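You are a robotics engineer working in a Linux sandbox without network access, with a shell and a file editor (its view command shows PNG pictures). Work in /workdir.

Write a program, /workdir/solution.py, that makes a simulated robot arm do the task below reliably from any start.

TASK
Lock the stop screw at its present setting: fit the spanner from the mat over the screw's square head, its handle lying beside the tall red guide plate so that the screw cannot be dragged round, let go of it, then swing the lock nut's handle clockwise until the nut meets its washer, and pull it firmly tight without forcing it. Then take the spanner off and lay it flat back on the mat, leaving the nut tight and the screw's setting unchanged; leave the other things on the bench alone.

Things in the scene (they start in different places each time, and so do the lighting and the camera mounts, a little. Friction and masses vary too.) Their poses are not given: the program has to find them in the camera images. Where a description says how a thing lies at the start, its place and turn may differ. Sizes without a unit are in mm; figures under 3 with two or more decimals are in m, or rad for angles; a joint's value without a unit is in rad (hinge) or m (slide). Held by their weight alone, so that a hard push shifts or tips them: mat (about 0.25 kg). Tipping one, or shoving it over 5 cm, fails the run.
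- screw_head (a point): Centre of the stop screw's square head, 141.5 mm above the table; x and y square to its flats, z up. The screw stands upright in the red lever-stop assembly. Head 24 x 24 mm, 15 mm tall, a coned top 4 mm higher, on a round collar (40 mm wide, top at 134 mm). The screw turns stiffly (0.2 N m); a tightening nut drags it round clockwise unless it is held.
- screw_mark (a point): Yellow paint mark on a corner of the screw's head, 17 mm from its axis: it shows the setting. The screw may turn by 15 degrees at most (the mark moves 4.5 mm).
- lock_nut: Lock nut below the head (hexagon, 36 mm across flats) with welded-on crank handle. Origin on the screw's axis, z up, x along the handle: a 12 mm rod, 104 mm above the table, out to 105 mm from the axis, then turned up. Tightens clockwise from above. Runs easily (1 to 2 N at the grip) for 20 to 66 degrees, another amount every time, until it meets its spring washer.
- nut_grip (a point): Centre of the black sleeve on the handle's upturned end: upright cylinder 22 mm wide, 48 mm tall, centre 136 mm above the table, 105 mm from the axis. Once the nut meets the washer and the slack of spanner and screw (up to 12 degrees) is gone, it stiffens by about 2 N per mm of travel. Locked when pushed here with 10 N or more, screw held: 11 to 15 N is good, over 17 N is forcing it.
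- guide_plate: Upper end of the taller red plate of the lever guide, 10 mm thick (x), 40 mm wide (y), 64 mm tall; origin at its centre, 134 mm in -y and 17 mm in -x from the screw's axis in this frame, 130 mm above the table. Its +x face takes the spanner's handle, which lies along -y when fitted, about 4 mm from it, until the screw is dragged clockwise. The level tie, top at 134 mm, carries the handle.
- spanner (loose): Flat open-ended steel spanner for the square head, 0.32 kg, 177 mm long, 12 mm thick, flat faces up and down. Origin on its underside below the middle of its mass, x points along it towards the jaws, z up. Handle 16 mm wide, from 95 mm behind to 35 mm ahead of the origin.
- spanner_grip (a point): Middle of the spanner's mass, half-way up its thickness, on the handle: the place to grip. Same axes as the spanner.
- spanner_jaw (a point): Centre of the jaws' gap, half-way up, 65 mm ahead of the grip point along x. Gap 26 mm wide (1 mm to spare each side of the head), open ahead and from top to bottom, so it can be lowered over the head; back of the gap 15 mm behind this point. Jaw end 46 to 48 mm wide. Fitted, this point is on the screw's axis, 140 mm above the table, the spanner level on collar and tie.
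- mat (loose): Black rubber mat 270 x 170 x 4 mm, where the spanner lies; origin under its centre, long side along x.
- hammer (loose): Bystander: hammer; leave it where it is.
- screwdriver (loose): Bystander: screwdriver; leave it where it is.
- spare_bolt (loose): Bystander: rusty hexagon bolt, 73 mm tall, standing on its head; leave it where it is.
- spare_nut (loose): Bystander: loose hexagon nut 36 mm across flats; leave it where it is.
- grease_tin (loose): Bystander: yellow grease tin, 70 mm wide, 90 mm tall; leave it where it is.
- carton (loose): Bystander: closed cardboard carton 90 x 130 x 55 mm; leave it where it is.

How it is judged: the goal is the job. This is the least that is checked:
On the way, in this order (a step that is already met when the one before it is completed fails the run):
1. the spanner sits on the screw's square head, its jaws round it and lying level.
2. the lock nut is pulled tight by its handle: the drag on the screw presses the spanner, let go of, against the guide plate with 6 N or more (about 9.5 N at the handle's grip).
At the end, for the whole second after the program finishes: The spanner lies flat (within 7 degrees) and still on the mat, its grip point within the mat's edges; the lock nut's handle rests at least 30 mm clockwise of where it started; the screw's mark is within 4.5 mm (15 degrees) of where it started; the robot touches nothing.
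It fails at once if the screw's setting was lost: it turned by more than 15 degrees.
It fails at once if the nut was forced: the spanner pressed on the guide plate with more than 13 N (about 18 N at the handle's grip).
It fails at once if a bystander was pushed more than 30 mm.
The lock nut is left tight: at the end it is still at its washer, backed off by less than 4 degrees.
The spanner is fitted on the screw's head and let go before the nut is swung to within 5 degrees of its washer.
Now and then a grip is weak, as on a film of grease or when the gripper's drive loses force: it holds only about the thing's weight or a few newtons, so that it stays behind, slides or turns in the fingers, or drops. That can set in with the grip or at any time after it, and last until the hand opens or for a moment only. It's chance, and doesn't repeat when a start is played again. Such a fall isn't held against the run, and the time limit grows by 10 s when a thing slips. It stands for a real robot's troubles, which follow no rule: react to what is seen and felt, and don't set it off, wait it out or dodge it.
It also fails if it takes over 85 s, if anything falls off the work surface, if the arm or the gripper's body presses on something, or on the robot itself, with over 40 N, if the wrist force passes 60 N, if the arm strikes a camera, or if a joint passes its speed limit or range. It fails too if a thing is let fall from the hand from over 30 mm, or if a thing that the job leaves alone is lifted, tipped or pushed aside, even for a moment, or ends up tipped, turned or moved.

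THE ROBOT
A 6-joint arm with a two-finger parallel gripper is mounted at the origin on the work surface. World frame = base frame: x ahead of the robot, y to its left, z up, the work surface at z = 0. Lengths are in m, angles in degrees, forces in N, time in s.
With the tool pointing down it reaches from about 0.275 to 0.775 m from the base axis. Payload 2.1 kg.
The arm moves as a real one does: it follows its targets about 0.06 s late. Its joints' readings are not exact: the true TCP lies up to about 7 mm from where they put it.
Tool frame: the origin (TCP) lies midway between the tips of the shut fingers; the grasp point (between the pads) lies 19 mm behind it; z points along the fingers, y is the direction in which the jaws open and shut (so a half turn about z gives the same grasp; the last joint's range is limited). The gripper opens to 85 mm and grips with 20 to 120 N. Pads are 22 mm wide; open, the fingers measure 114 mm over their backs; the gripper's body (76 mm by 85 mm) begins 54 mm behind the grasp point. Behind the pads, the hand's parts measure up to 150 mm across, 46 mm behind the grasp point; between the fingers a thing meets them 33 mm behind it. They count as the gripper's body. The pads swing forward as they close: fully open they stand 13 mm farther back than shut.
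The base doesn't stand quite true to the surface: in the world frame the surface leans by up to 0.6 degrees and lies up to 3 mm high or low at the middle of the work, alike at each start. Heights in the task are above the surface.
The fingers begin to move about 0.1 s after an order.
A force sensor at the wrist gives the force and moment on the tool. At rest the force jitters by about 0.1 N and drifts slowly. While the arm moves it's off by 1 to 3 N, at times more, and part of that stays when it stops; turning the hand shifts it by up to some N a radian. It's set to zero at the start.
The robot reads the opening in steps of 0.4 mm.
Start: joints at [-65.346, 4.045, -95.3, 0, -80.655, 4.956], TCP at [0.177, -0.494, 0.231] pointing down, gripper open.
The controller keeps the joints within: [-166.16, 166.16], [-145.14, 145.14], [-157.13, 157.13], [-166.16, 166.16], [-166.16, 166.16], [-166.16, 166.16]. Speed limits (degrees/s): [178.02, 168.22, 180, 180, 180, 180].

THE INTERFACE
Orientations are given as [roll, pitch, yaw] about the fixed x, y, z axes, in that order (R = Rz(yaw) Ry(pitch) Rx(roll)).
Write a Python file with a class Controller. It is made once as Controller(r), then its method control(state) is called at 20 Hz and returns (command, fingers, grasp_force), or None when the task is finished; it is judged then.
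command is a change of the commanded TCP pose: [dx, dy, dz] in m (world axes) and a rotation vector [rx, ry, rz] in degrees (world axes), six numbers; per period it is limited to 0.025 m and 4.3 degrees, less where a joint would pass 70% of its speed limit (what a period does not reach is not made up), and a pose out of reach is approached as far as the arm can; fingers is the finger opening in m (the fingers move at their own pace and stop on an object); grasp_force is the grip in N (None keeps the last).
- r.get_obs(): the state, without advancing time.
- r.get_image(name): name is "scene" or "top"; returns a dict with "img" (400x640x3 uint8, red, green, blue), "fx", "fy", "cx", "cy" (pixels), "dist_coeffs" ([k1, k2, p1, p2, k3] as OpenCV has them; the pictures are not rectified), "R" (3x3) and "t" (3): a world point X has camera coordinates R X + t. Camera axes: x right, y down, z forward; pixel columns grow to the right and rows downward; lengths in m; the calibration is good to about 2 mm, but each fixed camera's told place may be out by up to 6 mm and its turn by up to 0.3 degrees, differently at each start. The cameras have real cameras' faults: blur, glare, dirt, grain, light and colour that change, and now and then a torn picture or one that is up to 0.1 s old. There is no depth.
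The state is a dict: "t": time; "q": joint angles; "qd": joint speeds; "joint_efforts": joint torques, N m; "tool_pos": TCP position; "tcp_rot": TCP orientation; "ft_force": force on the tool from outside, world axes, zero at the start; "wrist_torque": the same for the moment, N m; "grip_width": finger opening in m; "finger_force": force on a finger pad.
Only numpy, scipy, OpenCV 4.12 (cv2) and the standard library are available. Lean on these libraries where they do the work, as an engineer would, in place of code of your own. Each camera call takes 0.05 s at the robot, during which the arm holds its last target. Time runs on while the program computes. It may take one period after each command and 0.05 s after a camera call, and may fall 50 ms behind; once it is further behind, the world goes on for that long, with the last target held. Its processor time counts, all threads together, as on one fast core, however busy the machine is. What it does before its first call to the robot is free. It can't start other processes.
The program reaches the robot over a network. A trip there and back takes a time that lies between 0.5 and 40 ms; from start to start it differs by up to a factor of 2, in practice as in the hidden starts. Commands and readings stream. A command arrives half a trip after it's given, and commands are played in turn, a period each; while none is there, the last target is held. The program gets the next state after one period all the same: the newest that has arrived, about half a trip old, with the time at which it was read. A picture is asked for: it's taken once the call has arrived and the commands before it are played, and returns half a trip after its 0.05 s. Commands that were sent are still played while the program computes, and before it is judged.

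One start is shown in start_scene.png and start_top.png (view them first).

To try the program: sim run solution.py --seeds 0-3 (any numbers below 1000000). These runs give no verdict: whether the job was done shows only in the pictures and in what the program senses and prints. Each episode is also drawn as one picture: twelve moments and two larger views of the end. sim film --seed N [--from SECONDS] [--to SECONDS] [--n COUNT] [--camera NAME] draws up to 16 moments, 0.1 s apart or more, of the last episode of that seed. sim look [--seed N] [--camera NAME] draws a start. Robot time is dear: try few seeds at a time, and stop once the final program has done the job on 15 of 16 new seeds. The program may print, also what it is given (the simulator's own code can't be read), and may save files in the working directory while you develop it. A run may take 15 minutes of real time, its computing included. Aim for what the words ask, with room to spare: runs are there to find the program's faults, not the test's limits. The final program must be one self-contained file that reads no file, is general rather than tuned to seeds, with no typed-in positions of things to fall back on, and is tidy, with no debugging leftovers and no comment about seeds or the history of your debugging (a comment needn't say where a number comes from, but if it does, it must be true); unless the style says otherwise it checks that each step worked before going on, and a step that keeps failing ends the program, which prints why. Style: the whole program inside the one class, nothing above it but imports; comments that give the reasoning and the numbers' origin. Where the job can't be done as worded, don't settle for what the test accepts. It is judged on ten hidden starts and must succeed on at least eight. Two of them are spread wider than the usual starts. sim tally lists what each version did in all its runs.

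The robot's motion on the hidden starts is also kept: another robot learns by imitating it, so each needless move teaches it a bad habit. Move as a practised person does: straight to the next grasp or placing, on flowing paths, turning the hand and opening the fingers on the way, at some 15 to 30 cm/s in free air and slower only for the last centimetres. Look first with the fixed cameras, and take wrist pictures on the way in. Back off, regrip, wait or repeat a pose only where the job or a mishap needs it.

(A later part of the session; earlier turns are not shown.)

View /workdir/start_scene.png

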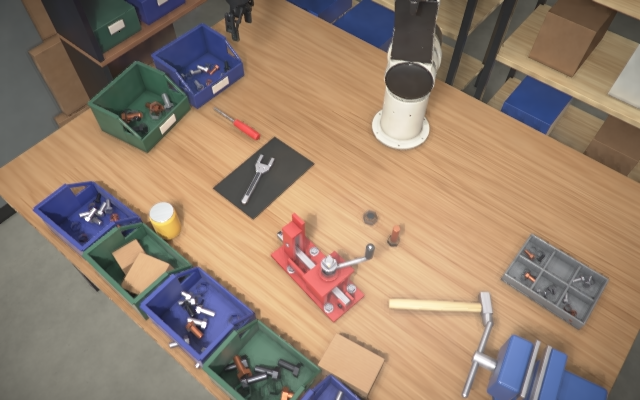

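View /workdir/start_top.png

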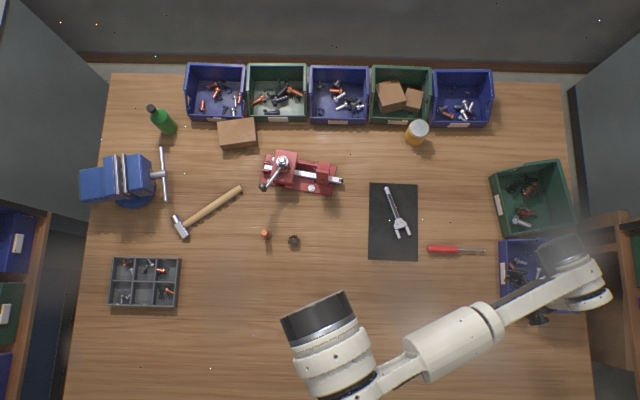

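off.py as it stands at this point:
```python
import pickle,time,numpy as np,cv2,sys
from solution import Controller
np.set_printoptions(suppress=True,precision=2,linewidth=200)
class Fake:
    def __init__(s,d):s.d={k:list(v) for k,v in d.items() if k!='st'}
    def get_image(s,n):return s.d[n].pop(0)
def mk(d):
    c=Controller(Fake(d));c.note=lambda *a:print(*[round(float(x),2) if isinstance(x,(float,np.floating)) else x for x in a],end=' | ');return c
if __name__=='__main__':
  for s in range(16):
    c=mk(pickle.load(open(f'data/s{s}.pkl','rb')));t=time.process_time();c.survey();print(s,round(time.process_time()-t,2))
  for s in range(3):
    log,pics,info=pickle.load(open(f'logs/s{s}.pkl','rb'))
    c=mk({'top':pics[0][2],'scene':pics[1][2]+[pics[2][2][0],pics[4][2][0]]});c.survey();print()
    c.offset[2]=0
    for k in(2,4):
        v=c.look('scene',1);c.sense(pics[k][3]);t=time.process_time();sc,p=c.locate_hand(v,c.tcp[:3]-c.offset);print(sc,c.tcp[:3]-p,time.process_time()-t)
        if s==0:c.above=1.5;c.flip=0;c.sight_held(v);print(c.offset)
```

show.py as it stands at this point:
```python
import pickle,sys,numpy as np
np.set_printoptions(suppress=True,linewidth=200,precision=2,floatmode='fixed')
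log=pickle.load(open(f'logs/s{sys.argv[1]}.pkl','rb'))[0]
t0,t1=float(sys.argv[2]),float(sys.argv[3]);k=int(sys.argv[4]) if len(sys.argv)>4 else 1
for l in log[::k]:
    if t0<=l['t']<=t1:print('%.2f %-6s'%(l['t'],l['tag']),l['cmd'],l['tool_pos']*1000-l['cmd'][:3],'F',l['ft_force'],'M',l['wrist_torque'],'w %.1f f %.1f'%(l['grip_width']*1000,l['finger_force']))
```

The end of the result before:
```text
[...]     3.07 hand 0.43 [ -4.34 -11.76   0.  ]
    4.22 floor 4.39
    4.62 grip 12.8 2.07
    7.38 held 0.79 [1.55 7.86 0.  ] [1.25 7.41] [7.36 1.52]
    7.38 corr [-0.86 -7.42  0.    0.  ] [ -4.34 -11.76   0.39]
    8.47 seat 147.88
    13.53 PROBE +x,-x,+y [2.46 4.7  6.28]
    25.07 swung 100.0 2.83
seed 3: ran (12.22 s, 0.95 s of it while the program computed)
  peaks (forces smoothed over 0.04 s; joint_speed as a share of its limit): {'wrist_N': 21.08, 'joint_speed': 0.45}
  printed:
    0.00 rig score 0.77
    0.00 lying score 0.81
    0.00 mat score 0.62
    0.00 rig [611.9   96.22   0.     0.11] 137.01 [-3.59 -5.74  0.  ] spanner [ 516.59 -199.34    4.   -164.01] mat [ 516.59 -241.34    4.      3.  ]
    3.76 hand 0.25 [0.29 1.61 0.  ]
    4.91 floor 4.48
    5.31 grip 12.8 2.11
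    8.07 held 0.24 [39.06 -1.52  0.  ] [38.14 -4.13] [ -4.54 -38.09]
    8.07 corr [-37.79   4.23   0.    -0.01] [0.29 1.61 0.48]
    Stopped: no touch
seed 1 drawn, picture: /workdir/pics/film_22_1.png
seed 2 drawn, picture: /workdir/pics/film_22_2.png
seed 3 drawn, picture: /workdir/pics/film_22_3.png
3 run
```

```bash
cd /workdir; cat > hv.py <<'E'
from off import *
def load(s):
    log,pics,info,obs,V=pickle.load(open(f'logs/s{s}.pkl','rb'))
    c=mk({n:[p[2] for p in pics if p[1]==n] for n in('top','scene')});vars(c).update(V);c.first=c.look('scene',3)
    return c,log,pics,info,obs
if __name__=='__main__':
  R=[]
  for s in map(int,sys.argv[1:]):
    c,log,pics,info,obs=load(s);T=[]
    for k,(n,o) in zip((1,3),obs):
        v=c.look('scene',k);c.sense(o);u=c.project(v,c.tcp[:3]+[0,0,70]).astype(int)-(65,65)
        im=cv2.resize(c.crop(v['img'],u,(130,130)).astype(np.uint8),None,fx=4,fy=4,interpolation=cv2.INTER_CUBIC)
        sc,q=c.locate_hand(v,c.tcp[:3]-c.offset)
        for h in c.hand_solids():cv2.polylines(im,np.int32((c.project(v,h+q)-u+.5)*4),True,(0,255,0))
        print(s,round(sc,2),c.tcp[:3]-q)
        T.append(im)
    R.append(np.vstack(T))
  cv2.imwrite('a.png',np.hstack(R)[...,::-1])
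E
python3 hv.py 1 2 3; python3 show.py 1 8.2 9.2;  python3 show.py 3 5 7.5 2
```

View /workdir/a.png

```text
1 0.47 [-8.56 -7.23  0.44]
1 0.66 [-3.8  -6.16  0.44]
2 0.44 [ -4.17 -11.49   0.39]
2 0.38 [ 3.85 -3.66  0.39]
3 0.27 [0.72 3.59 0.48]
3 0.51 [2.68 0.65 0.48]
8.21 fit_span.touch [506.19 119.14 157.65 -76.41] [ 0.20 -0.50  0.63] F [-0.48 -0.16 -3.13] M [-0.02 -0.00 -0.02] w 12.8 f 97.9
8.26 fit_span.touch [506.19 119.14 156.95 -76.41] [ 0.25 -0.49  0.92] F [-0.57 -0.38 -3.00] M [-0.01  0.00  0.00] w 12.8 f 97.9
8.31 fit_span.touch [506.19 119.14 156.25 -76.41] [ 0.27 -0.48  1.20] F [-0.66 -0.22 -2.90] M [-0.03 -0.00 -0.02] w 12.8 f 97.9
8.36 fit_span.touch [506.19 119.14 155.55 -76.41] [ 0.30 -0.43  1.46] F [-0.55 -0.46 -3.00] M [-0.03 -0.01 -0.02] w 12.8 f 97.9
8.41 fit_span.touch [506.19 119.14 154.85 -76.41] [ 0.33 -0.35  1.61] F [-0.40 -0.37 -2.81] M [-0.04 -0.02 -0.01] w 12.8 f 97.9
8.46 fit_span.touch [506.19 119.14 154.15 -76.41] [ 0.30 -0.29  1.59] F [-0.50 -0.34 -3.04] M [-0.05 -0.01 -0.01] w 12.8 f 97.9
8.51 fit_span.touch [506.19 119.14 153.45 -76.41] [ 0.25 -0.25  1.46] F [-0.48 -0.42 -3.01] M [-0.02 -0.01  0.01] w 12.8 f 97.9
8.56 fit_span.touch [506.19 119.14 152.75 -76.41] [ 0.18 -0.23  1.30] F [-0.60 -0.33 -3.08] M [-0.03 -0.01 -0.01] w 12.8 f 97.9
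8.61 fit_span.touch [506.19 119.14 152.05 -76.41] [ 0.15 -0.21  1.20] F [-0.52 -0.16 -3.15] M [-0.03  0.01 -0.01] w 12.8 f 97.9
8.66 fit_span.touch [506.19 119.14 151.35 -76.41] [ 0.09 -0.20  1.09] F [-0.70 -0.31 -3.08] M [-0.01 -0.01 -0.01] w 12.8 f 97.9
8.71 fit_span.touch [506.19 119.14 150.65 -76.41] [ 0.09 -0.19  1.05] F [-0.52 -0.47 -3.10] M [-0.01 -0.00 -0.01] w 12.8 f 97.9
8.76 fit_span.touch [506.19 119.14 149.95 -76.41] [ 0.06 -0.18  1.00] F [-0.37 -0.35 -2.95] M [-0.03  0.01 -0.01] w 12.8 f 97.9
8.81 fit_span.touch [506.19 119.14 149.25 -76.41] [ 0.08 -0.19  1.02] F [-0.42 -0.63 -1.47] M [ 0.01  0.05 -0.02] w 12.8 f 98.1
8.86 fit_span.probe [506.19 119.14 148.55 -76.41] [ 0.16 -0.15  1.15] F [-0.63 -1.26  0.40] M [0.00 0.09 0.01] w 12.8 f 98.4
8.91 fit_span.probe.wait [506.19 119.14 152.05 -76.41] [ 0.15 -0.17 -2.64] F [ 0.03 -1.01  0.23] M [0.05 0.00 0.01] w 12.8 f 98.4
8.96 fit_span.probe.wait [506.19 119.14 152.05 -76.41] [-0.34 -0.31 -1.85] F [-0.90 -0.46 -3.16] M [-0.09  0.01 -0.00] w 12.8 f 97.9
9.01 fit_span.probe.wait [506.19 119.14 152.05 -76.41] [-0.40 -0.33 -0.97] F [-0.77 -0.36 -3.06] M [-0.04 -0.01 -0.00] w 12.8 f 98.0
9.06 fit_span.probe.wait [506.19 119.14 152.05 -76.41] [-0.22 -0.25 -0.61] F [-0.38 -0.36 -3.08] M [-0.02 -0.02 -0.01] w 12.8 f 97.9
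9.11 fit_span.probe.wait [506.19 119.14 152.05 -76.41] [-0.26 -0.25 -0.58] F [-0.44 -0.44 -3.14] M [-0.04  0.00 -0.02] w 12.8 f 97.9
9.16 fit_span.probe.wait [506.19 119.14 152.05 -76.41] [-0.27 -0.26 -0.53] F [-0.49 -0.36 -3.14] M [-0.03 -0.01 -0.00] w 12.8 f 97.9
5.01 pick.move [ 516.89 -197.72    4.51   15.99] [-0.06 -0.23 -3.65] F [-2.17 -0.14 -0.28] M [-0.01  0.01 -0.01] w 55.1 f 0.0
5.11 pick   [ 516.89 -197.72    5.98   15.99] [-0.47 -0.10 -1.15] F [-2.44 -0.44 -0.06] M [-0.00  0.02  0.02] w 41.9 f 0.0
5.21 pick   [ 516.89 -197.72    5.98   15.99] [-0.08 -0.32  0.11] F [-0.13 -8.46  3.03] M [-1.22 -0.34 -0.04] w 26.8 f 2.5
5.31 fit_span.carry.move [ 516.89 -197.72    5.98   15.99] [ 0.11 -0.33  0.61] F [-4.20  1.53 20.58] M [0.34 0.43 0.19] w 12.8 f 93.8
5.41 fit_span.carry.move [ 516.89 -197.71   11.60   15.99] [-0.41 -0.06 -4.36] F [-2.12 -0.01 -4.34] M [ 0.01 -0.06  0.01] w 12.8 f 97.9
5.51 fit_span.carry.move [ 516.95 -197.55   24.73   15.92] [ -2.21   0.33 -10.21] F [-2.98  0.00 -5.28] M [0.02 0.06 0.01] w 12.8 f 95.8
5.61 fit_span.carry.move [ 517.21 -196.94   45.32   15.64] [ -1.71  -0.27 -13.21] F [-2.32 -0.33 -3.73] M [-0.01  0.02 -0.01] w 12.8 f 64.8
5.71 fit_span.carry.move [ 517.89 -195.30   72.25   14.88] [ -1.27  -1.17 -15.17] F [-3.21  0.72  0.46] M [-0.02  0.04 -0.01] w 0.8 f 0.0
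5.81 fit_span.carry.move [ 519.14 -192.28   99.65   13.50] [ -0.84  -2.22 -13.65] F [-2.69 -0.07 -0.25] M [ 0.00  0.03 -0.00] w 0.0 f 0.0
5.91 fit_span.carry.move [ 521.15 -187.43  126.07   11.29] [ -0.97  -3.40 -12.23] F [-3.73  0.16 -0.09] M [-0.02  0.03  0.03] w 0.0 f 0.0
6.01 fit_span.carry.move [ 524.20 -180.06  150.27    7.92] [ -1.56  -4.92 -10.73] F [-3.37 -0.44 -0.68] M [-0.02  0.03 -0.02] w 0.0 f 0.0
6.11 fit_span.carry.move [ 528.53 -169.59  169.89    3.13] [-2.14 -6.76 -7.70] F [-2.11 -0.55  0.96] M [-0.03  0.04 -0.01] w 0.0 f 0.0
6.21 fit_span.carry.move [ 534.00 -156.37  182.13   -2.91] [-2.44 -8.20 -3.10] F [-2.64 -0.56  1.14] M [-0.02  0.04 -0.01] w 0.0 f 0.0
6.31 fit_span.carry.move [ 540.03 -141.80  186.42   -9.57] [-2.48 -8.58  1.33] F [-2.64  0.79  0.22] M [ 0.01  0.02 -0.01] w 0.0 f 0.0
6.41 fit_span.carry.move [ 546.15 -127.02  186.48  -16.33] [-2.56 -8.31  3.14] F [-0.83  1.09 -0.48] M [-0.01  0.01  0.01] w 0.0 f 0.0
6.51 fit_span.carry.move [ 552.27 -112.23  186.48  -23.09] [-2.99 -8.11  2.32] F [-1.95 -0.06 -0.16] M [0.00 0.02 0.00] w 0.0 f 0.0
6.61 fit_span.carry.move [558.39 -97.45 186.48 -29.84] [-3.06 -8.09  2.08] F [-0.94  0.49  0.61] M [0.02 0.01 0.02] w 0.0 f 0.0
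6.71 fit_span.carry.move [564.51 -82.66 186.48 -36.60] [-3.03 -8.08  2.12] F [-1.52  1.02 -0.49] M [ 0.01  0.02 -0.01] w 0.0 f 0.0
6.81 fit_span.carry.move [570.63 -67.88 186.48 -43.36] [-3.03 -8.07  2.14] F [-0.60  0.36 -0.31] M [-0.01 -0.00 -0.00] w 0.0 f 0.0
6.91 fit_span.carry.move [576.75 -53.09 186.48 -50.12] [-3.03 -8.07  2.16] F [-0.19  0.06 -0.24] M [ 0.01  0.00 -0.01] w 0.0 f 0.0
7.01 fit_span.carry.move [582.87 -38.31 186.48 -56.88] [-3.03 -8.06  2.16] F [ 0.35  0.08 -0.35] M [ 0.01  0.02 -0.01] w 0.0 f 0.0
7.11 fit_span.carry.move [588.99 -23.52 186.48 -63.63] [-3.02 -8.05  2.19] F [ 0.51  0.54 -0.40] M [ 0.00  0.02 -0.02] w 0.0 f 0.0
7.21 fit_span.carry.move [595.11  -8.74 186.26 -70.39] [-3.02 -8.05  2.37] F [-0.14  0.21 -0.35] M [-0.00  0.02 -0.02] w 0.0 f 0.0
7.31 fit_span.carry.move [601.06   5.64 185.52 -76.96] [-2.83 -7.68  2.74] F [-0.19 -0.66 -0.38] M [-0.00  0.00  0.01] w 0.0 f 0.0
7.41 fit_span.carry.move [605.87  17.27 184.21 -82.28] [-2.08 -5.72  2.91] F [ 0.27 -0.00 -0.64] M [ 0.03 -0.01  0.01] w 0.0 f 0.0
```

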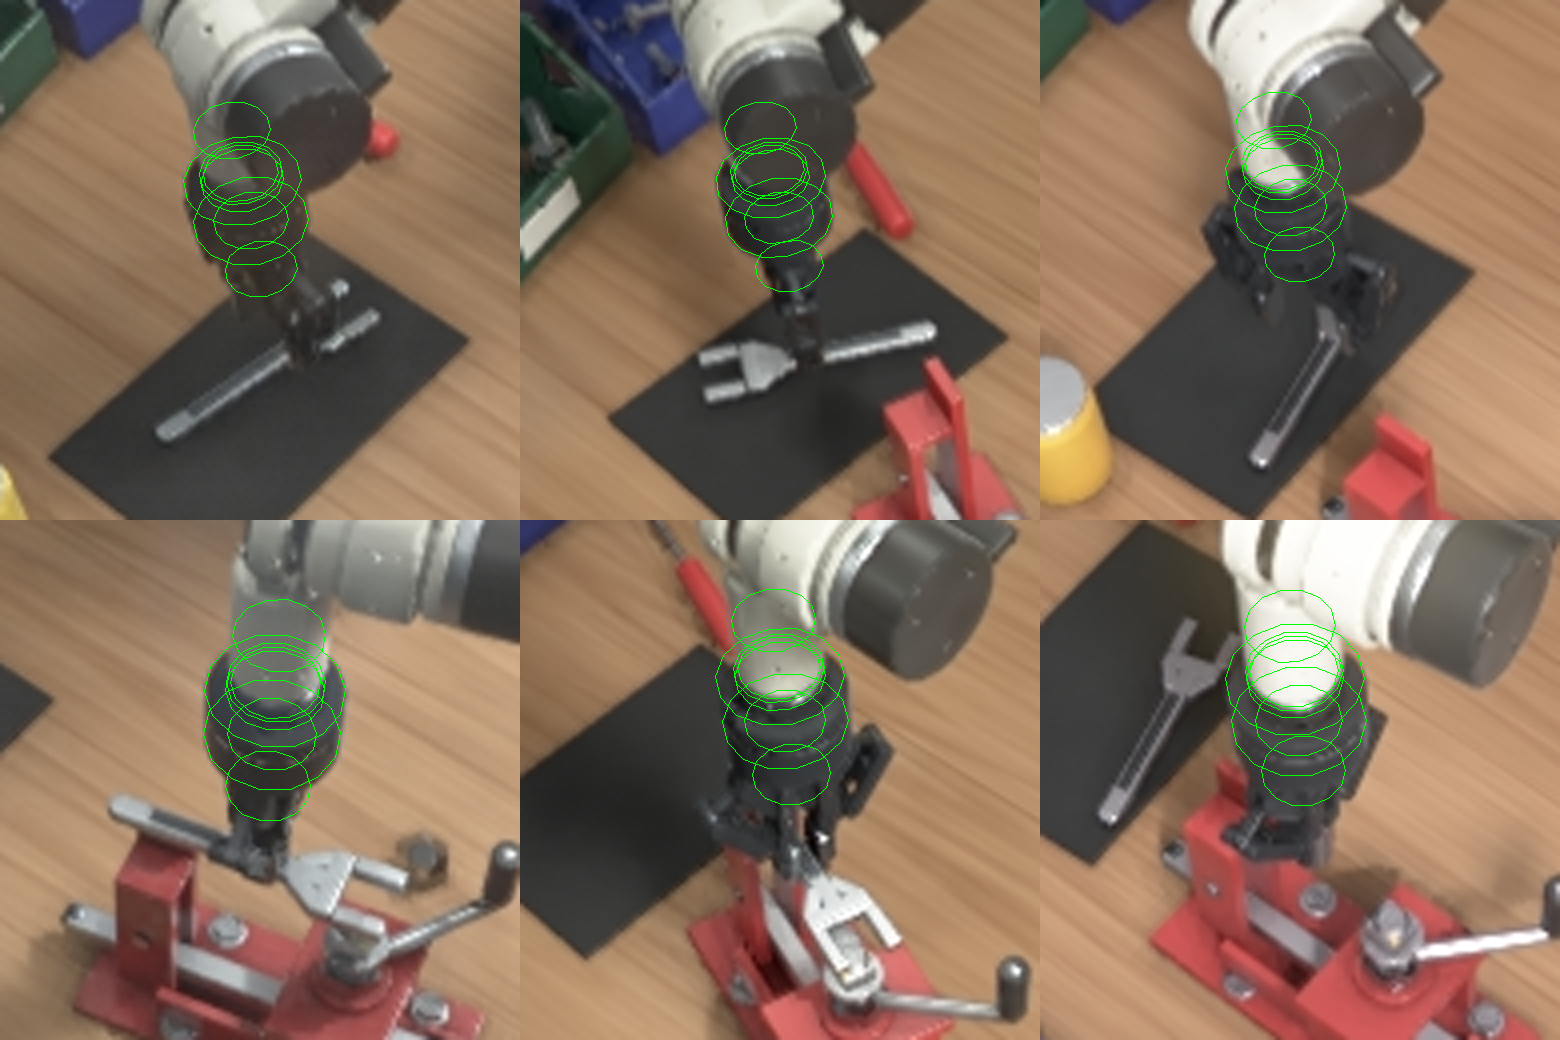

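```bash
cd /workdir; python3 show.py 1 4.6 5.2; python3 show.py 2 4.15 4.8; python3 show.py 1 9.2 14.5 3; python3 show.py 1 15.5 27 2
```

View /workdir/pics/film_22_1.png

```text
4.60 pick.touch [ 494.39 -237.66   -0.70   -9.56] [ 0.10 -0.20  1.22] F [2.62 5.62 0.18] M [ 0.02 -0.01  0.09] w 55.1 f 0.0
4.65 pick.move [ 494.39 -237.66   -1.60   -9.56] [ 0.10 -0.27  1.41] F [-0.25  7.72 20.48] M [-0.15  0.61  0.00] w 55.1 f 10.0
4.70 pick.move [ 494.39 -237.66    1.77   -9.56] [ 0.12 -0.27 -1.90] F [-0.30  8.11 15.84] M [0.04 0.58 0.00] w 55.1 f 8.0
4.75 pick.move [ 494.39 -237.66    4.49   -9.56] [-0.03 -0.18 -3.68] F [2.87 5.73 0.02] M [ 0.02 -0.03  0.09] w 55.1 f 0.0
4.80 pick.move [ 494.39 -237.66    5.84   -9.56] [-0.53  0.02 -3.03] F [2.38 5.88 0.11] M [0.04 0.00 0.11] w 49.3 f 0.0
4.85 pick   [ 494.39 -237.66    5.94   -9.56] [-0.44 -0.02 -1.14] F [2.59 5.83 0.35] M [ 0.02 -0.00  0.09] w 41.9 f 0.0
4.90 pick   [ 494.39 -237.66    5.94   -9.56] [-0.14 -0.14 -0.10] F [2.44 5.67 0.30] M [ 0.02 -0.04  0.10] w 34.1 f 0.0
4.95 pick   [ 494.39 -237.66    5.94   -9.56] [-0.16 -0.14  0.04] F [ 2.36  5.59 -0.20] M [ 0.02 -0.01  0.09] w 26.8 f 0.0
5.00 pick   [ 494.39 -237.66    5.94   -9.56] [-0.09 -0.27  0.14] F [1.17 2.23 1.65] M [-0.56  0.16  0.09] w 19.4 f 1.4
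5.05 fit_span.carry.move [ 494.39 -237.66    5.94   -9.56] [-0.04 -0.23  0.51] F [-0.04  8.33 20.51] M [0.58 0.44 0.13] w 12.8 f 94.0
5.10 fit_span.carry.move [ 494.39 -237.65    7.81   -9.56] [-0.01 -0.25 -1.25] F [ 2.21  5.55 -0.97] M [-0.04  0.01  0.12] w 12.8 f 97.9
5.15 fit_span.carry.move [ 494.39 -237.62   11.56   -9.57] [-0.45 -0.01 -4.44] F [ 2.79  5.51 -3.82] M [ 0.00 -0.07  0.10] w 12.8 f 97.9
5.20 fit_span.carry.move [ 494.39 -237.50   17.19   -9.59] [-1.51  0.31 -7.67] F [ 2.02  5.88 -4.59] M [0.03 0.00 0.10] w 12.8 f 97.9
4.17 pick.touch [ 448.16 -311.48   -0.70  -37.27] [ 0.08 -0.21  1.20] F [-0.20  1.15  0.10] M [ 0.01  0.00 -0.01] w 55.1 f 0.0
4.22 pick.move [ 448.16 -311.48   -1.60  -37.27] [ 0.10 -0.27  1.36] F [-2.04  3.42 16.69] M [ 0.05  0.75 -0.12] w 55.1 f 8.2
4.27 pick.move [ 448.16 -311.48    1.77  -37.27] [ 0.08 -0.26 -2.01] F [-1.12  3.55 14.47] M [ 0.14  0.57 -0.10] w 55.1 f 7.2
4.32 pick.move [ 448.16 -311.48    4.48  -37.27] [-0.07 -0.14 -3.73] F [0.58 1.11 0.07] M [-0.02 -0.02  0.01] w 55.1 f 0.0
4.37 pick.move [ 448.16 -311.48    5.80  -37.27] [-0.51  0.12 -3.03] F [-0.16  1.31 -0.13] M [-0.00  0.02 -0.02] w 49.3 f 0.0
4.42 pick   [ 448.16 -311.48    5.89  -37.27] [-0.41  0.05 -1.12] F [-0.01  1.01  0.27] M [-0.00  0.01 -0.01] w 41.9 f 0.0
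4.47 pick   [ 448.16 -311.48    5.89  -37.27] [-0.14 -0.10 -0.09] F [0.26 1.39 0.30] M [ 0.00 -0.01 -0.02] w 34.1 f 0.0
4.52 pick   [ 448.16 -311.48    5.89  -37.27] [-0.29 -0.39  0.20] F [-2.99 -3.24  3.35] M [-0.77  0.56 -0.05] w 26.8 f 2.1
4.57 pick   [ 448.16 -311.48    5.89  -37.27] [-0.26 -0.41  0.23] F [-3.33 -3.23  3.23] M [-0.77  0.62 -0.04] w 19.4 f 2.3
4.62 fit_span.carry.move [ 448.16 -311.48    5.89  -37.27] [-0.21 -0.39  0.57] F [-3.44  2.91 23.42] M [ 0.38  0.75 -0.08] w 12.8 f 93.8
4.67 fit_span.carry.move [ 448.16 -311.48    7.77  -37.27] [-0.20 -0.38 -1.18] F [-1.54 -0.53  0.34] M [-0.38  0.37 -0.08] w 12.8 f 97.9
4.72 fit_span.carry.move [ 448.16 -311.47   11.52  -37.26] [-0.40  0.05 -4.41] F [ 0.92  0.83 -3.95] M [-0.01 -0.00 -0.02] w 12.8 f 97.9
4.77 fit_span.carry.move [ 448.17 -311.43   17.14  -37.24] [-1.39  0.65 -7.68] F [ 0.34  1.57 -4.80] M [ 0.01  0.05 -0.01] w 12.8 f 97.9
9.26 fit_span.probe [506.39 119.19 152.05 -76.41] [-0.36 -0.27 -0.33] F [-0.52 -0.31 -3.09] M [-0.02 -0.01 -0.02] w 12.8 f 97.9
9.41 fit_span.probe [506.97 119.32 152.05 -76.41] [-0.09 -0.13  0.63] F [-0.53 -0.19 -3.11] M [-0.02  0.01 -0.00] w 12.8 f 97.9
9.56 fit_span.probe [507.55 119.46 152.05 -76.41] [-0.06 -0.06  0.68] F [-0.38 -0.28 -3.04] M [-0.02 -0.01 -0.01] w 12.8 f 97.9
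9.71 fit_span.probe [508.14 119.59 152.05 -76.41] [-0.23 -0.06  0.35] F [-1.00 -0.52 -2.71] M [-0.05  0.10  0.04] w 12.8 f 98.0
9.86 fit_span.probe [508.72 119.73 152.05 -76.41] [-0.43 -0.07  0.21] F [-2.36 -0.98 -2.50] M [-0.12  0.37  0.12] w 12.8 f 98.0
10.01 fit_span.probe.wait [506.19 119.14 152.05 -76.41] [ 0.00 -0.17 -0.01] F [-0.92 -0.49 -3.34] M [-0.03  0.05 -0.00] w 12.8 f 98.0
10.16 fit_span.probe.wait [506.19 119.14 152.05 -76.41] [ 0.07 -0.15  0.40] F [-0.44 -0.44 -3.17] M [-0.03 -0.00 -0.01] w 12.8 f 98.0
10.31 fit_span.probe [505.80 119.05 152.05 -76.41] [ 0.47 -0.04  0.36] F [-0.28 -0.37 -3.12] M [-0.04 -0.02 -0.01] w 12.8 f 98.0
10.46 fit_span.probe [505.22 118.91 152.05 -76.41] [ 0.30 -0.16  0.12] F [-0.41 -0.32 -3.09] M [-0.03 -0.01 -0.01] w 12.8 f 98.0
10.61 fit_span.probe [504.63 118.78 152.05 -76.41] [ 0.32 -0.22  0.24] F [-0.27 -0.28 -3.14] M [-0.03 -0.01  0.01] w 12.8 f 98.0
10.76 fit_span.probe [504.05 118.64 152.05 -76.41] [ 0.31 -0.28  0.26] F [-0.47 -0.28 -3.23] M [-0.05 -0.03 -0.00] w 12.8 f 98.0
10.91 fit_span.probe [503.46 118.51 152.05 -76.41] [ 0.29 -0.26  0.24] F [-0.19 -0.29 -3.08] M [-0.02  0.02  0.01] w 12.8 f 98.0
11.06 fit_span.probe [502.88 118.37 152.05 -76.41] [ 0.26 -0.17  0.23] F [-0.40 -0.32 -3.12] M [-0.02  0.00  0.02] w 12.8 f 98.0
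11.21 fit_span.probe [502.30 118.23 152.05 -76.41] [ 0.26 -0.15  0.25] F [-0.28 -0.35 -3.00] M [-0.00  0.00 -0.01] w 12.8 f 98.0
11.36 fit_span.probe [501.71 118.10 152.05 -76.41] [ 0.32 -0.10  0.28] F [ 0.18 -0.23 -2.95] M [-0.00 -0.07 -0.01] w 12.8 f 98.0
11.51 fit_span.probe [501.13 117.96 152.05 -76.41] [ 0.45 -0.07  0.34] F [ 0.98 -0.19 -2.91] M [ 0.04 -0.24 -0.09] w 12.8 f 98.0
11.66 fit_span.probe.wait [506.19 119.14 152.05 -76.41] [-1.85 -0.31  1.06] F [-0.31 -0.63 -2.59] M [-0.01 -0.03 -0.01] w 12.8 f 98.0
11.81 fit_span.probe.wait [506.19 119.14 152.05 -76.41] [ 0.24  0.32 -0.31] F [-0.55 -0.34 -3.27] M [-0.02  0.02 -0.02] w 12.8 f 98.0
11.96 fit_span.probe [506.15 119.33 152.05 -76.41] [ 0.20 -0.07  0.05] F [-0.44 -0.50 -3.02] M [-0.03 -0.02 -0.01] w 12.8 f 98.0
12.11 fit_span.probe [506.01 119.92 152.05 -76.41] [ 0.28 -0.66  0.24] F [-0.51 -0.56 -3.23] M [-0.03 -0.02 -0.00] w 12.8 f 98.0
12.26 fit_span.probe [505.87 120.50 152.05 -76.41] [ 0.22 -0.70  0.23] F [-0.49 -0.23 -3.06] M [-0.02 -0.00 -0.00] w 12.8 f 98.0
12.41 fit_span.probe [505.74 121.09 152.05 -76.41] [ 0.16 -0.52  0.24] F [-0.58 -0.50 -2.97] M [-0.03  0.00 -0.01] w 12.8 f 98.0
12.56 fit_span.probe [505.60 121.67 152.05 -76.41] [ 0.11 -0.40  0.24] F [-0.37 -0.44 -2.99] M [-0.03 -0.01 -0.00] w 12.8 f 98.0
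12.71 fit_span.probe [505.47 122.26 152.05 -76.41] [ 0.11 -0.38  0.24] F [-0.48 -0.49 -2.73] M [-0.02 -0.00 -0.00] w 12.8 f 98.0
12.86 fit_span.probe [505.33 122.84 152.05 -76.41] [ 0.10 -0.36  0.25] F [-0.56 -0.41 -3.02] M [-0.03 -0.01 -0.00] w 12.8 f 98.0
13.01 fit_span.probe [505.19 123.43 152.05 -76.41] [ 0.09 -0.37  0.24] F [-0.52 -0.57 -2.95] M [-0.02  0.00  0.01] w 12.8 f 98.0
13.16 fit_span.probe [505.06 124.01 152.05 -76.41] [ 0.08 -0.39  0.23] F [-0.46 -0.94 -2.83] M [-0.13 -0.02  0.02] w 12.8 f 98.0
13.31 fit_span.probe.wait [506.19 119.14 152.05 -76.41] [-1.09  4.60  0.24] F [-0.68  1.86 -2.95] M [0.20 0.05 0.00] w 12.8 f 98.0
13.46 fit_span.probe.wait [506.19 119.14 152.05 -76.41] [ 0.15 -0.54  0.25] F [-0.30 -0.69 -3.04] M [-0.05 -0.01 -0.00] w 12.8 f 98.0
13.61 fit_span.probe.touch [506.19 119.14 152.05 -76.41] [ 0.15 -0.52  0.25] F [-0.34 -0.31 -3.07] M [-0.05 -0.02  0.00] w 12.8 f 98.0
13.76 fit_span.probe.touch [506.19 119.14 150.55 -76.41] [-0.05 -0.42  1.24] F [-0.44 -0.27 -2.99] M [-0.01  0.00 -0.02] w 12.8 f 98.0
13.91 fit_span.probe.touch [506.19 119.14 149.05 -76.41] [ 0.08 -0.28  1.37] F [-0.43 -0.58 -2.02] M [0.01 0.03 0.00] w 12.8 f 98.1
14.06 fit_span.wait [506.19 119.14 148.55 -76.41] [ 0.20 -0.24  0.71] F [-0.37 -1.35  1.20] M [ 0.01  0.10 -0.00] w 12.8 f 98.6
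14.21 tighten.move [506.19 119.14 150.42 -76.41] [ 0.22 -0.19 -1.31] F [-0.31 -0.21  0.22] M [-0.00 -0.00  0.01] w 33.4 f 0.0
14.36 tighten.move [506.19 119.14 167.30 -76.41] [-1.21 -0.64 -9.80] F [-0.88 -0.45 -0.87] M [-0.01  0.00 -0.01] w 41.9 f 0.0
15.56 tighten.move [392.73 229.62 144.74 -25.94] [-0.20  1.02 10.38] F [ 2.36  3.64 -0.75] M [-0.00 -0.02  0.08] w 41.9 f 0.0
15.66 tighten.move [392.73 229.62 133.95 -25.94] [-0.18  0.33  6.08] F [ 2.15  4.34 -0.75] M [ 0.01 -0.03  0.08] w 41.9 f 0.0
15.76 tighten.move [392.73 229.62 128.88 -25.94] [-0.00  0.20  2.89] F [ 2.41  4.31 -0.94] M [ 0.01 -0.01  0.08] w 41.9 f 0.0
15.86 tighten [392.97 230.11 128.44 -26.24] [-0.14 -0.42  0.70] F [ 2.21  3.90 -0.18] M [ 0.01 -0.01  0.07] w 41.9 f 0.0
15.96 tighten [394.22 232.56 128.44 -27.74] [-0.68 -2.10  0.79] F [2.14 3.37 0.26] M [0.01 0.01 0.09] w 41.9 f 0.0
16.06 tighten [396.35 236.41 128.44 -30.14] [-0.76 -2.66  1.13] F [ 2.13  2.94 -0.44] M [-0.01 -0.03  0.07] w 41.9 f 0.0
16.16 tighten [398.63 240.17 128.44 -32.54] [-0.86 -2.48  0.88] F [2.10 3.75 0.06] M [ 0.03 -0.01  0.08] w 41.9 f 0.0
16.26 tighten [401.08 243.82 128.44 -34.94] [-1.07 -2.50  0.65] F [2.03 1.98 0.17] M [-0.23  0.03  0.06] w 41.9 f 0.6
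16.36 tighten [403.67 247.38 128.44 -37.34] [-1.18 -2.50  0.62] F [1.48 1.71 0.23] M [-0.21  0.06  0.07] w 41.9 f 0.6
16.46 tighten [406.41 250.82 128.44 -39.74] [-1.24 -2.43  0.65] F [1.27 1.56 0.09] M [-0.20  0.13  0.06] w 41.9 f 0.6
16.56 tighten [409.29 254.14 128.44 -42.14] [-1.29 -2.33  0.65] F [0.75 1.42 0.00] M [-0.17  0.21  0.04] w 41.9 f 0.7
16.66 tighten [412.31 257.34 128.44 -44.54] [-1.33 -2.19  0.65] F [0.27 1.13 0.64] M [-0.15  0.24  0.03] w 41.9 f 0.7
16.76 tighten [415.46 260.41 128.44 -46.94] [-1.33 -2.01  0.65] F [0.14 1.33 0.84] M [-0.12  0.26  0.03] w 41.9 f 0.7
16.86 tighten [418.73 263.34 128.44 -49.34] [-1.38 -1.91  0.66] F [0.28 1.16 0.31] M [-0.10  0.28  0.02] w 41.9 f 0.7
16.96 tighten [422.13 266.14 128.44 -51.74] [-1.46 -1.83  0.66] F [0.12 0.89 1.26] M [-0.09  0.27  0.02] w 41.9 f 0.7
17.06 tighten [425.64 268.79 128.44 -54.14] [-1.52 -1.74  0.66] F [-0.46  0.78  0.49] M [-0.08  0.27  0.02] w 41.9 f 0.7
17.16 tighten [429.26 271.29 128.44 -56.54] [-1.61 -1.57  0.66] F [0.41 0.58 0.45] M [-0.17  0.16  0.02] w 41.9 f 0.6
17.26 tighten [432.97 273.64 128.44 -58.94] [-1.80 -1.26  0.63] F [ 0.06 -0.73 -0.14] M [-0.23  0.12  0.02] w 41.9 f 0.6
17.36 tighten [436.79 275.83 128.44 -61.34] [-1.94 -1.06  0.62] F [ 0.22 -0.97 -0.44] M [-0.22  0.12  0.01] w 41.9 f 0.6
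17.46 tighten [440.69 277.85 128.44 -63.74] [-2.00 -0.96  0.64] F [-0.28 -0.34  0.62] M [-0.15  0.18  0.01] w 41.9 f 0.6
17.56 tighten [443.50 279.19 128.44 -65.44] [-1.23 -0.48  0.53] F [-1.91  0.32  0.96] M [-0.07  0.50 -0.01] w 41.9 f 1.3
17.66 tighten [447.54 280.93 128.44 -67.84] [-2.49 -0.91  0.46] F [-2.59 -1.44  0.74] M [-0.32  0.46  0.03] w 41.9 f 1.5
17.76 tighten [449.24 281.61 128.44 -68.84] [-1.11 -0.24  0.38] F [-4.13  0.18  1.89] M [-0.05  0.84 -0.03] w 41.9 f 2.1
17.86 tighten [450.96 282.26 128.44 -69.84] [-1.33 -0.33  0.21] F [-4.17 -0.36  2.31] M [-0.14  0.88 -0.02] w 41.9 f 2.3
17.96 tighten [452.69 282.87 128.44 -70.84] [-1.29 -0.33  0.38] F [-5.17 -0.38  1.62] M [-0.11  0.99 -0.03] w 41.9 f 2.5
18.06 tighten [453.38 283.11 128.44 -71.24] [-0.61 -0.03  0.31] F [-5.96  0.84  2.56] M [ 0.10  1.15 -0.04] w 41.9 f 2.8
18.16 tighten [454.07 283.35 128.44 -71.64] [-0.77 -0.07  0.29] F [-6.10 -0.23  2.41] M [-0.07  1.13 -0.06] w 41.9 f 2.9
18.26 tighten [454.77 283.57 128.44 -72.04] [-0.79 -0.09  0.36] F [-5.90 -0.22  2.29] M [-0.05  1.15 -0.05] w 41.9 f 2.9
18.36 tighten [455.47 283.80 128.44 -72.44] [-0.82 -0.09  0.35] F [-6.43 -0.13  2.34] M [-0.01  1.19 -0.06] w 41.9 f 3.0
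18.46 tighten [456.17 284.02 128.44 -72.84] [-0.86 -0.09  0.34] F [-6.92 -0.24  2.53] M [-0.04  1.25 -0.05] w 41.9 f 3.2
18.56 tighten [456.87 284.23 128.44 -73.24] [-0.87 -0.09  0.34] F [-7.11 -0.20  2.40] M [-0.01  1.26 -0.05] w 41.9 f 3.2
18.66 tighten [457.57 284.44 128.44 -73.64] [-0.91 -0.08  0.35] F [-7.19 -0.05  2.49] M [ 0.01  1.32 -0.06] w 41.9 f 3.3
18.76 tighten [458.28 284.64 128.44 -74.04] [-0.96 -0.08  0.34] F [-7.36 -0.19  2.67] M [ 0.00  1.32 -0.07] w 41.9 f 3.4
18.86 tighten [458.98 284.84 128.44 -74.44] [-1.02 -0.09  0.30] F [-7.67 -0.13  2.77] M [ 0.00  1.39 -0.06] w 41.9 f 3.5
18.96 tighten [459.69 285.04 128.44 -74.84] [-1.04 -0.07  0.31] F [-7.76 -0.23  2.61] M [-0.01  1.42 -0.06] w 41.9 f 3.6
19.06 tighten [460.40 285.23 128.44 -75.24] [-1.09 -0.07  0.30] F [-8.27 -0.26  2.57] M [ 0.01  1.47 -0.07] w 41.9 f 3.7
19.16 tighten [461.11 285.41 128.44 -75.64] [-1.20 -0.08  0.27] F [-8.83 -0.52  2.76] M [-0.02  1.56 -0.08] w 41.9 f 4.0
19.26 tighten [461.82 285.59 128.44 -76.04] [-1.26 -0.09  0.24] F [-8.93 -0.60  2.84] M [-0.04  1.60 -0.05] w 41.9 f 4.2
19.36 tighten [462.53 285.76 128.44 -76.44] [-1.32 -0.09  0.23] F [-9.33 -0.38  2.90] M [-0.06  1.70 -0.07] w 41.9 f 4.3
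19.46 tighten [463.24 285.93 128.44 -76.84] [-1.39 -0.09  0.21] F [-9.61 -0.57  3.10] M [-0.03  1.74 -0.08] w 41.9 f 4.5
19.56 tighten [463.96 286.10 128.44 -77.24] [-1.45 -0.08  0.19] F [-9.96 -0.50  3.08] M [-0.04  1.78 -0.07] w 41.9 f 4.6
19.66 tighten [464.67 286.26 128.44 -77.64] [-1.52 -0.09  0.18] F [-10.85  -0.60   3.37] M [-0.07  1.85 -0.07] w 41.9 f 4.8
19.76 tighten [465.39 286.41 128.44 -78.04] [-1.56 -0.07  0.17] F [-10.68  -0.57   3.36] M [-0.05  1.92 -0.08] w 41.9 f 4.9
19.86 tighten [466.11 286.56 128.44 -78.44] [-1.65 -0.09  0.14] F [-11.26  -0.63   3.36] M [-0.06  2.00 -0.06] w 41.9 f 5.2
19.96 tighten [466.82 286.71 128.44 -78.84] [-1.73 -0.08  0.13] F [-11.48  -0.40   3.59] M [-0.04  2.01 -0.09] w 41.9 f 5.2
20.06 tighten [467.54 286.85 128.44 -79.24] [-1.78 -0.07  0.11] F [-12.24  -0.42   3.65] M [-0.05  2.11 -0.06] w 41.9 f 5.5
20.16 tighten [468.26 286.98 128.44 -79.64] [-1.85 -0.06  0.09] F [-12.43  -0.34   3.78] M [-0.05  2.17 -0.10] w 41.9 f 5.7
20.26 tighten [468.99 287.11 128.44 -80.04] [-1.91 -0.05  0.07] F [-12.55  -0.30   3.71] M [-0.04  2.22 -0.10] w 41.9 f 5.8
20.36 tighten [469.71 287.23 128.44 -80.44] [-1.97 -0.04  0.07] F [-13.03  -0.37   3.73] M [-0.04  2.25 -0.08] w 41.9 f 5.9
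20.46 tighten [470.43 287.35 128.44 -80.84] [-2.07 -0.04  0.03] F [-13.24  -0.48   3.67] M [-0.05  2.35 -0.08] w 41.9 f 6.2
20.56 tighten.wait [471.16 287.47 128.44 -81.24] [-2.10 -0.01  0.04] F [-13.70  -0.53   3.91] M [-0.02  2.40 -0.09] w 41.9 f 6.3
20.66 tighten.wait [471.16 287.47 128.44 -81.24] [-1.68  0.10 -0.03] F [-13.35  -0.09   4.26] M [ 0.07  2.34 -0.09] w 41.9 f 6.1
20.76 tighten.wait [471.16 287.47 128.44 -81.24] [-1.67  0.09 -0.02] F [-13.21  -0.01   4.38] M [ 0.06  2.30 -0.08] w 41.9 f 6.0
20.86 tighten [471.16 287.47 128.44 -81.24] [-1.67  0.11 -0.02] F [-13.19  -0.13   4.20] M [ 0.05  2.30 -0.12] w 41.9 f 6.0
20.96 tighten [468.63 287.05 128.44 -79.84] [ 0.41  0.38 -0.05] F [-10.96   1.72   4.26] M [ 0.39  1.92 -0.12] w 41.9 f 4.9
21.06 tighten [466.11 286.56 128.44 -78.44] [1.07 0.46 0.02] F [-6.82  1.11  3.08] M [ 0.28  1.14 -0.08] w 41.9 f 2.8
21.16 tighten [463.60 286.02 128.44 -77.04] [1.53 0.46 0.32] F [-3.51  0.49  1.22] M [ 0.14  0.57 -0.04] w 41.9 f 1.4
21.26 tighten [461.11 285.41 128.44 -75.64] [1.95 0.16 0.31] F [-1.09 -0.04  0.06] M [ 0.01  0.11 -0.01] w 41.9 f 0.3
21.36 tighten [458.63 284.74 128.44 -74.24] [1.89 0.03 0.25] F [-0.23 -0.30 -0.13] M [-0.02  0.01 -0.00] w 41.9 f 0.0
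21.46 take_off.move [456.17 284.02 128.44 -72.84] [1.66 0.12 0.27] F [-0.24 -0.06  0.21] M [-0.01 -0.01 -0.01] w 41.9 f 0.0
21.56 take_off.move [456.17 284.02 134.06 -72.84] [-0.15 -0.34 -3.89] F [-0.28 -0.25 -0.53] M [-0.00 -0.01 -0.01] w 41.9 f 0.0
21.66 take_off.move [456.17 284.02 147.19 -72.84] [-0.83 -0.82 -8.97] F [-0.12  0.07 -0.69] M [-0.00 -0.01 -0.02] w 41.9 f 0.0
21.76 take_off.move [456.17 284.02 167.81 -72.84] [ -0.48  -0.57 -12.56] F [-0.07 -0.28 -0.55] M [-0.00 -0.00  0.00] w 41.9 f 0.0
21.86 take_off.move [456.31 283.54 194.44 -72.85] [ -0.50  -0.00 -14.82] F [-0.27 -0.55  0.27] M [-0.01 -0.01 -0.00] w 41.9 f 0.0
21.96 take_off.move [464.11 256.80 194.44 -73.69] [-3.32 19.32  3.98] F [-0.28  2.75  2.08] M [ 0.18  0.00 -0.00] w 41.9 f 0.0
22.06 take_off.move [471.92 230.06 194.44 -74.52] [-4.00 16.85  2.53] F [ 0.35 -0.94 -0.31] M [-0.04 -0.00 -0.02] w 41.9 f 0.0
22.16 take_off.move [479.72 203.32 194.44 -75.36] [-4.00 14.83  1.52] F [ 0.09 -0.01 -0.35] M [-0.02 -0.01  0.00] w 41.9 f 0.0
22.26 take_off.move [487.53 176.58 194.44 -76.19] [-3.86 14.59  1.64] F [0.59 0.16 0.36] M [ 0.00  0.01 -0.01] w 41.9 f 0.0
22.36 take_off.move [495.34 149.84 194.44 -77.03] [-3.81 14.60  1.71] F [-0.73 -0.75 -0.10] M [-0.01 -0.01  0.00] w 41.9 f 0.0
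22.46 take_off.move [502.84 124.13 194.44 -77.83] [-3.55 13.59  1.70] F [ 0.42 -0.81 -0.01] M [-0.02 -0.01 -0.00] w 41.9 f 0.0
22.56 take_off.move [504.52 118.37 179.07 -78.01] [ 1.94 -0.74 13.66] F [ 0.78 -2.76  2.55] M [-0.18 -0.07 -0.01] w 41.9 f 0.0
22.66 take_off.move [504.52 118.37 163.54 -78.01] [ 1.77 -2.18 10.81] F [-0.47 -1.26  0.03] M [-0.00  0.01  0.00] w 41.9 f 0.0
22.76 take_off.move [504.52 118.37 153.84 -78.01] [-0.04 -0.69  5.05] F [-0.70 -0.44 -0.17] M [ 0.00  0.03 -0.01] w 41.9 f 0.0
22.86 take_off.move [504.52 118.37 149.79 -78.01] [-0.12 -0.06  1.69] F [-0.24 -0.16 -0.22] M [-0.01  0.00 -0.01] w 41.9 f 0.0
23.01 take_off.wait [504.52 118.37 149.70 -78.01] [0.08 0.13 0.29] F [-0.49 -0.33  0.32] M [-0.01  0.01 -0.00] w 41.9 f 0.0
23.11 take_off [504.52 118.37 149.70 -78.01] [0.09 0.18 0.29] F [-0.56 -0.28  0.08] M [ 0.00 -0.01 -0.01] w 36.1 f 0.0
23.21 take_off [504.52 118.37 149.70 -78.01] [0.10 0.21 0.35] F [-0.54 -0.29  0.19] M [-0.00 -0.01 -0.01] w 24.1 f 0.0
23.31 take_off [504.52 118.37 149.70 -78.01] [0.13 0.21 0.39] F [-0.60 -0.46  0.20] M [-0.02 -0.01 -0.00] w 22.1 f 0.0
23.41 take_off [504.52 118.37 149.70 -78.01] [0.17 0.08 0.42] F [-0.64 -0.40  0.25] M [-0.03  0.01 -0.01] w 20.2 f 0.0
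23.51 take_off [504.52 118.37 149.70 -78.01] [ 0.16 -0.03  0.38] F [-0.54 -0.36  0.21] M [ 0.00  0.01 -0.02] w 17.8 f 0.0
23.61 take_off [504.52 118.37 149.70 -78.01] [ 0.11 -0.11  0.30] F [-0.59 -0.35  0.12] M [-0.02 -0.01 -0.02] w 15.9 f 0.0
23.71 take_off.wait [504.52 118.37 149.70 -78.01] [-0.32 -0.21  0.16] F [-4.68 -1.11  3.11] M [-0.16  0.85 -0.00] w 14.0 f 2.6
23.81 take_off.wait [504.52 118.37 149.70 -78.01] [-0.47 -0.27  0.26] F [-5.29 -1.80  4.43] M [-0.26  0.94  0.00] w 12.0 f 5.7
23.91 take_off.wait [504.52 118.37 149.70 -78.01] [-0.70 -0.37  0.51] F [-6.19 -2.05  6.59] M [-0.26  0.99  0.03] w 8.5 f 18.7
24.01 take_off.wait [504.52 118.37 149.70 -78.01] [-1.66 -0.82  1.04] F [-14.24  -5.58  29.59] M [-0.95  2.43  0.06] w 1.9 f 49.5
24.11 take_off.wait [504.52 118.37 149.70 -78.01] [-1.38 -0.86  1.81] F [-13.58  -6.02  21.97] M [-1.02  2.50  0.07] w 0.4 f 26.3
24.21 take_off [504.52 118.37 149.70 -78.01] [-1.25 -0.87  1.80] F [-13.40  -5.82  21.73] M [-1.00  2.45  0.07] w 0.4 f 26.1
24.31 take_off [504.52 118.37 151.70 -78.01] [-1.28 -0.88 -0.08] F [-11.18  -5.60  13.70] M [-0.94  2.02  0.07] w 0.4 f 22.1
24.41 take_off [504.52 118.37 153.70 -78.01] [-1.09 -0.78 -1.30] F [-5.93 -2.60  2.73] M [-0.41  0.99  0.01] w 0.4 f 7.4
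24.51 take_off [504.52 118.37 155.70 -78.01] [-0.09 -0.39 -1.50] F [-0.10 -0.46 -0.31] M [-0.00 -0.00 -0.01] w 0.0 f 0.0
24.61 take_off [504.52 118.37 157.70 -78.01] [-0.01 -0.36 -1.22] F [-0.42 -0.41 -0.04] M [-0.01  0.01  0.01] w 0.0 f 0.0
24.71 take_off [504.52 118.37 159.70 -78.01] [ 0.05 -0.33 -1.03] F [-0.53 -0.19 -0.18] M [ 0.00 -0.02 -0.01] w 0.0 f 0.0
24.81 take_off [504.52 118.37 161.70 -78.01] [ 0.08 -0.33 -0.91] F [-0.33 -0.33 -0.09] M [ 0.01 -0.01 -0.01] w 0.0 f 0.0
24.91 take_off [504.52 118.37 163.70 -78.01] [ 0.08 -0.33 -0.87] F [-0.53 -0.54 -0.20] M [-0.01  0.01 -0.00] w 0.0 f 0.0
25.01 take_off [504.52 118.37 165.70 -78.01] [ 0.09 -0.33 -0.82] F [-0.29 -0.67 -0.13] M [-0.01  0.01 -0.02] w 0.0 f 0.0
25.11 take_off [504.52 118.37 167.70 -78.01] [ 0.09 -0.33 -0.80] F [-0.35 -0.52  0.10] M [-0.00  0.00  0.01] w 0.0 f 0.0
25.21 take_off [504.52 118.37 169.70 -78.01] [ 0.09 -0.32 -0.79] F [-0.54 -0.48  0.11] M [-0.01 -0.00 -0.03] w 0.0 f 0.0
25.31 take_off [504.52 118.37 171.70 -78.01] [ 0.09 -0.30 -0.78] F [-0.42 -0.56 -0.03] M [-0.02 -0.00 -0.00] w 0.0 f 0.0
25.41 take_off [504.52 118.37 173.70 -78.01] [ 0.07 -0.25 -0.78] F [-0.49 -0.49 -0.06] M [ 0.01 -0.01 -0.01] w 0.0 f 0.0
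25.51 take_off [504.52 118.37 175.70 -78.01] [ 0.07 -0.20 -0.76] F [-0.43 -0.28 -0.35] M [-0.01  0.02 -0.01] w 0.0 f 0.0
25.61 take_off [504.52 118.37 177.70 -78.01] [ 0.07 -0.19 -0.76] F [-0.47 -0.34 -0.05] M [-0.01  0.00 -0.00] w 0.0 f 0.0
25.71 take_off [504.52 118.37 179.70 -78.01] [ 0.06 -0.18 -0.78] F [-0.28 -0.59 -0.22] M [-0.00 -0.00 -0.01] w 0.0 f 0.0
25.81 take_off [504.52 118.37 181.70 -78.01] [ 0.06 -0.18 -0.78] F [-0.66 -0.28 -0.09] M [-0.01 -0.00 -0.01] w 0.0 f 0.0
25.91 lay_down.carry.move [504.52 118.37 183.70 -78.01] [ 0.06 -0.18 -0.76] F [-0.45 -0.33 -0.16] M [-0.01  0.01  0.00] w 0.0 f 0.0
26.01 lay_down.carry.move [504.68 114.40 185.69 -77.13] [-0.18  3.25 -0.72] F [-0.58  0.28  0.16] M [ 0.03  0.00 -0.02] w 0.0 f 0.0
26.11 lay_down.carry.move [505.09 103.97 186.42 -74.80] [0.18 7.62 0.57] F [0.14 0.58 0.19] M [ 0.04 -0.01 -0.01] w 0.0 f 0.0
26.21 lay_down.carry.move [505.74  87.54 186.44 -71.14] [ 0.24 10.91  1.14] F [ 0.60  0.66 -0.19] M [ 0.04 -0.02  0.01] w 0.0 f 0.0
26.31 lay_down.carry.move [506.60  65.93 186.44 -66.32] [-0.01 13.25  1.06] F [ 1.04  0.62 -0.67] M [0.03 0.01 0.00] w 0.0 f 0.0
26.41 lay_down.carry.move [507.48  43.62 186.44 -61.35] [-0.00 12.72  1.18] F [-0.17  0.09 -0.37] M [-0.00  0.01  0.00] w 0.0 f 0.0
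26.51 lay_down.carry.move [508.37  21.32 186.44 -56.38] [ 0.05 12.27  1.30] F [ 0.80  1.13 -0.60] M [ 0.01 -0.00  0.02] w 0.0 f 0.0
26.61 lay_down.carry.move [509.25  -0.99 186.44 -51.41] [-0.01 12.17  1.32] F [ 1.43  1.70 -0.64] M [ 0.01 -0.02  0.02] w 0.0 f 0.0
26.71 lay_down.carry.move [510.13 -23.29 186.44 -46.44] [-0.44 12.10  1.26] F [0.64 1.52 0.56] M [ 0.02 -0.01  0.03] w 0.0 f 0.0
26.81 lay_down.carry.move [511.02 -45.60 186.44 -41.47] [-0.33 12.10  1.38] F [1.42 2.05 0.21] M [ 0.02 -0.01  0.05] w 0.0 f 0.0
26.91 lay_down.carry.move [511.90 -67.91 186.44 -36.50] [-0.20 12.09  1.38] F [1.59 2.63 1.03] M [ 0.01 -0.00  0.05] w 0.0 f 0.0
```

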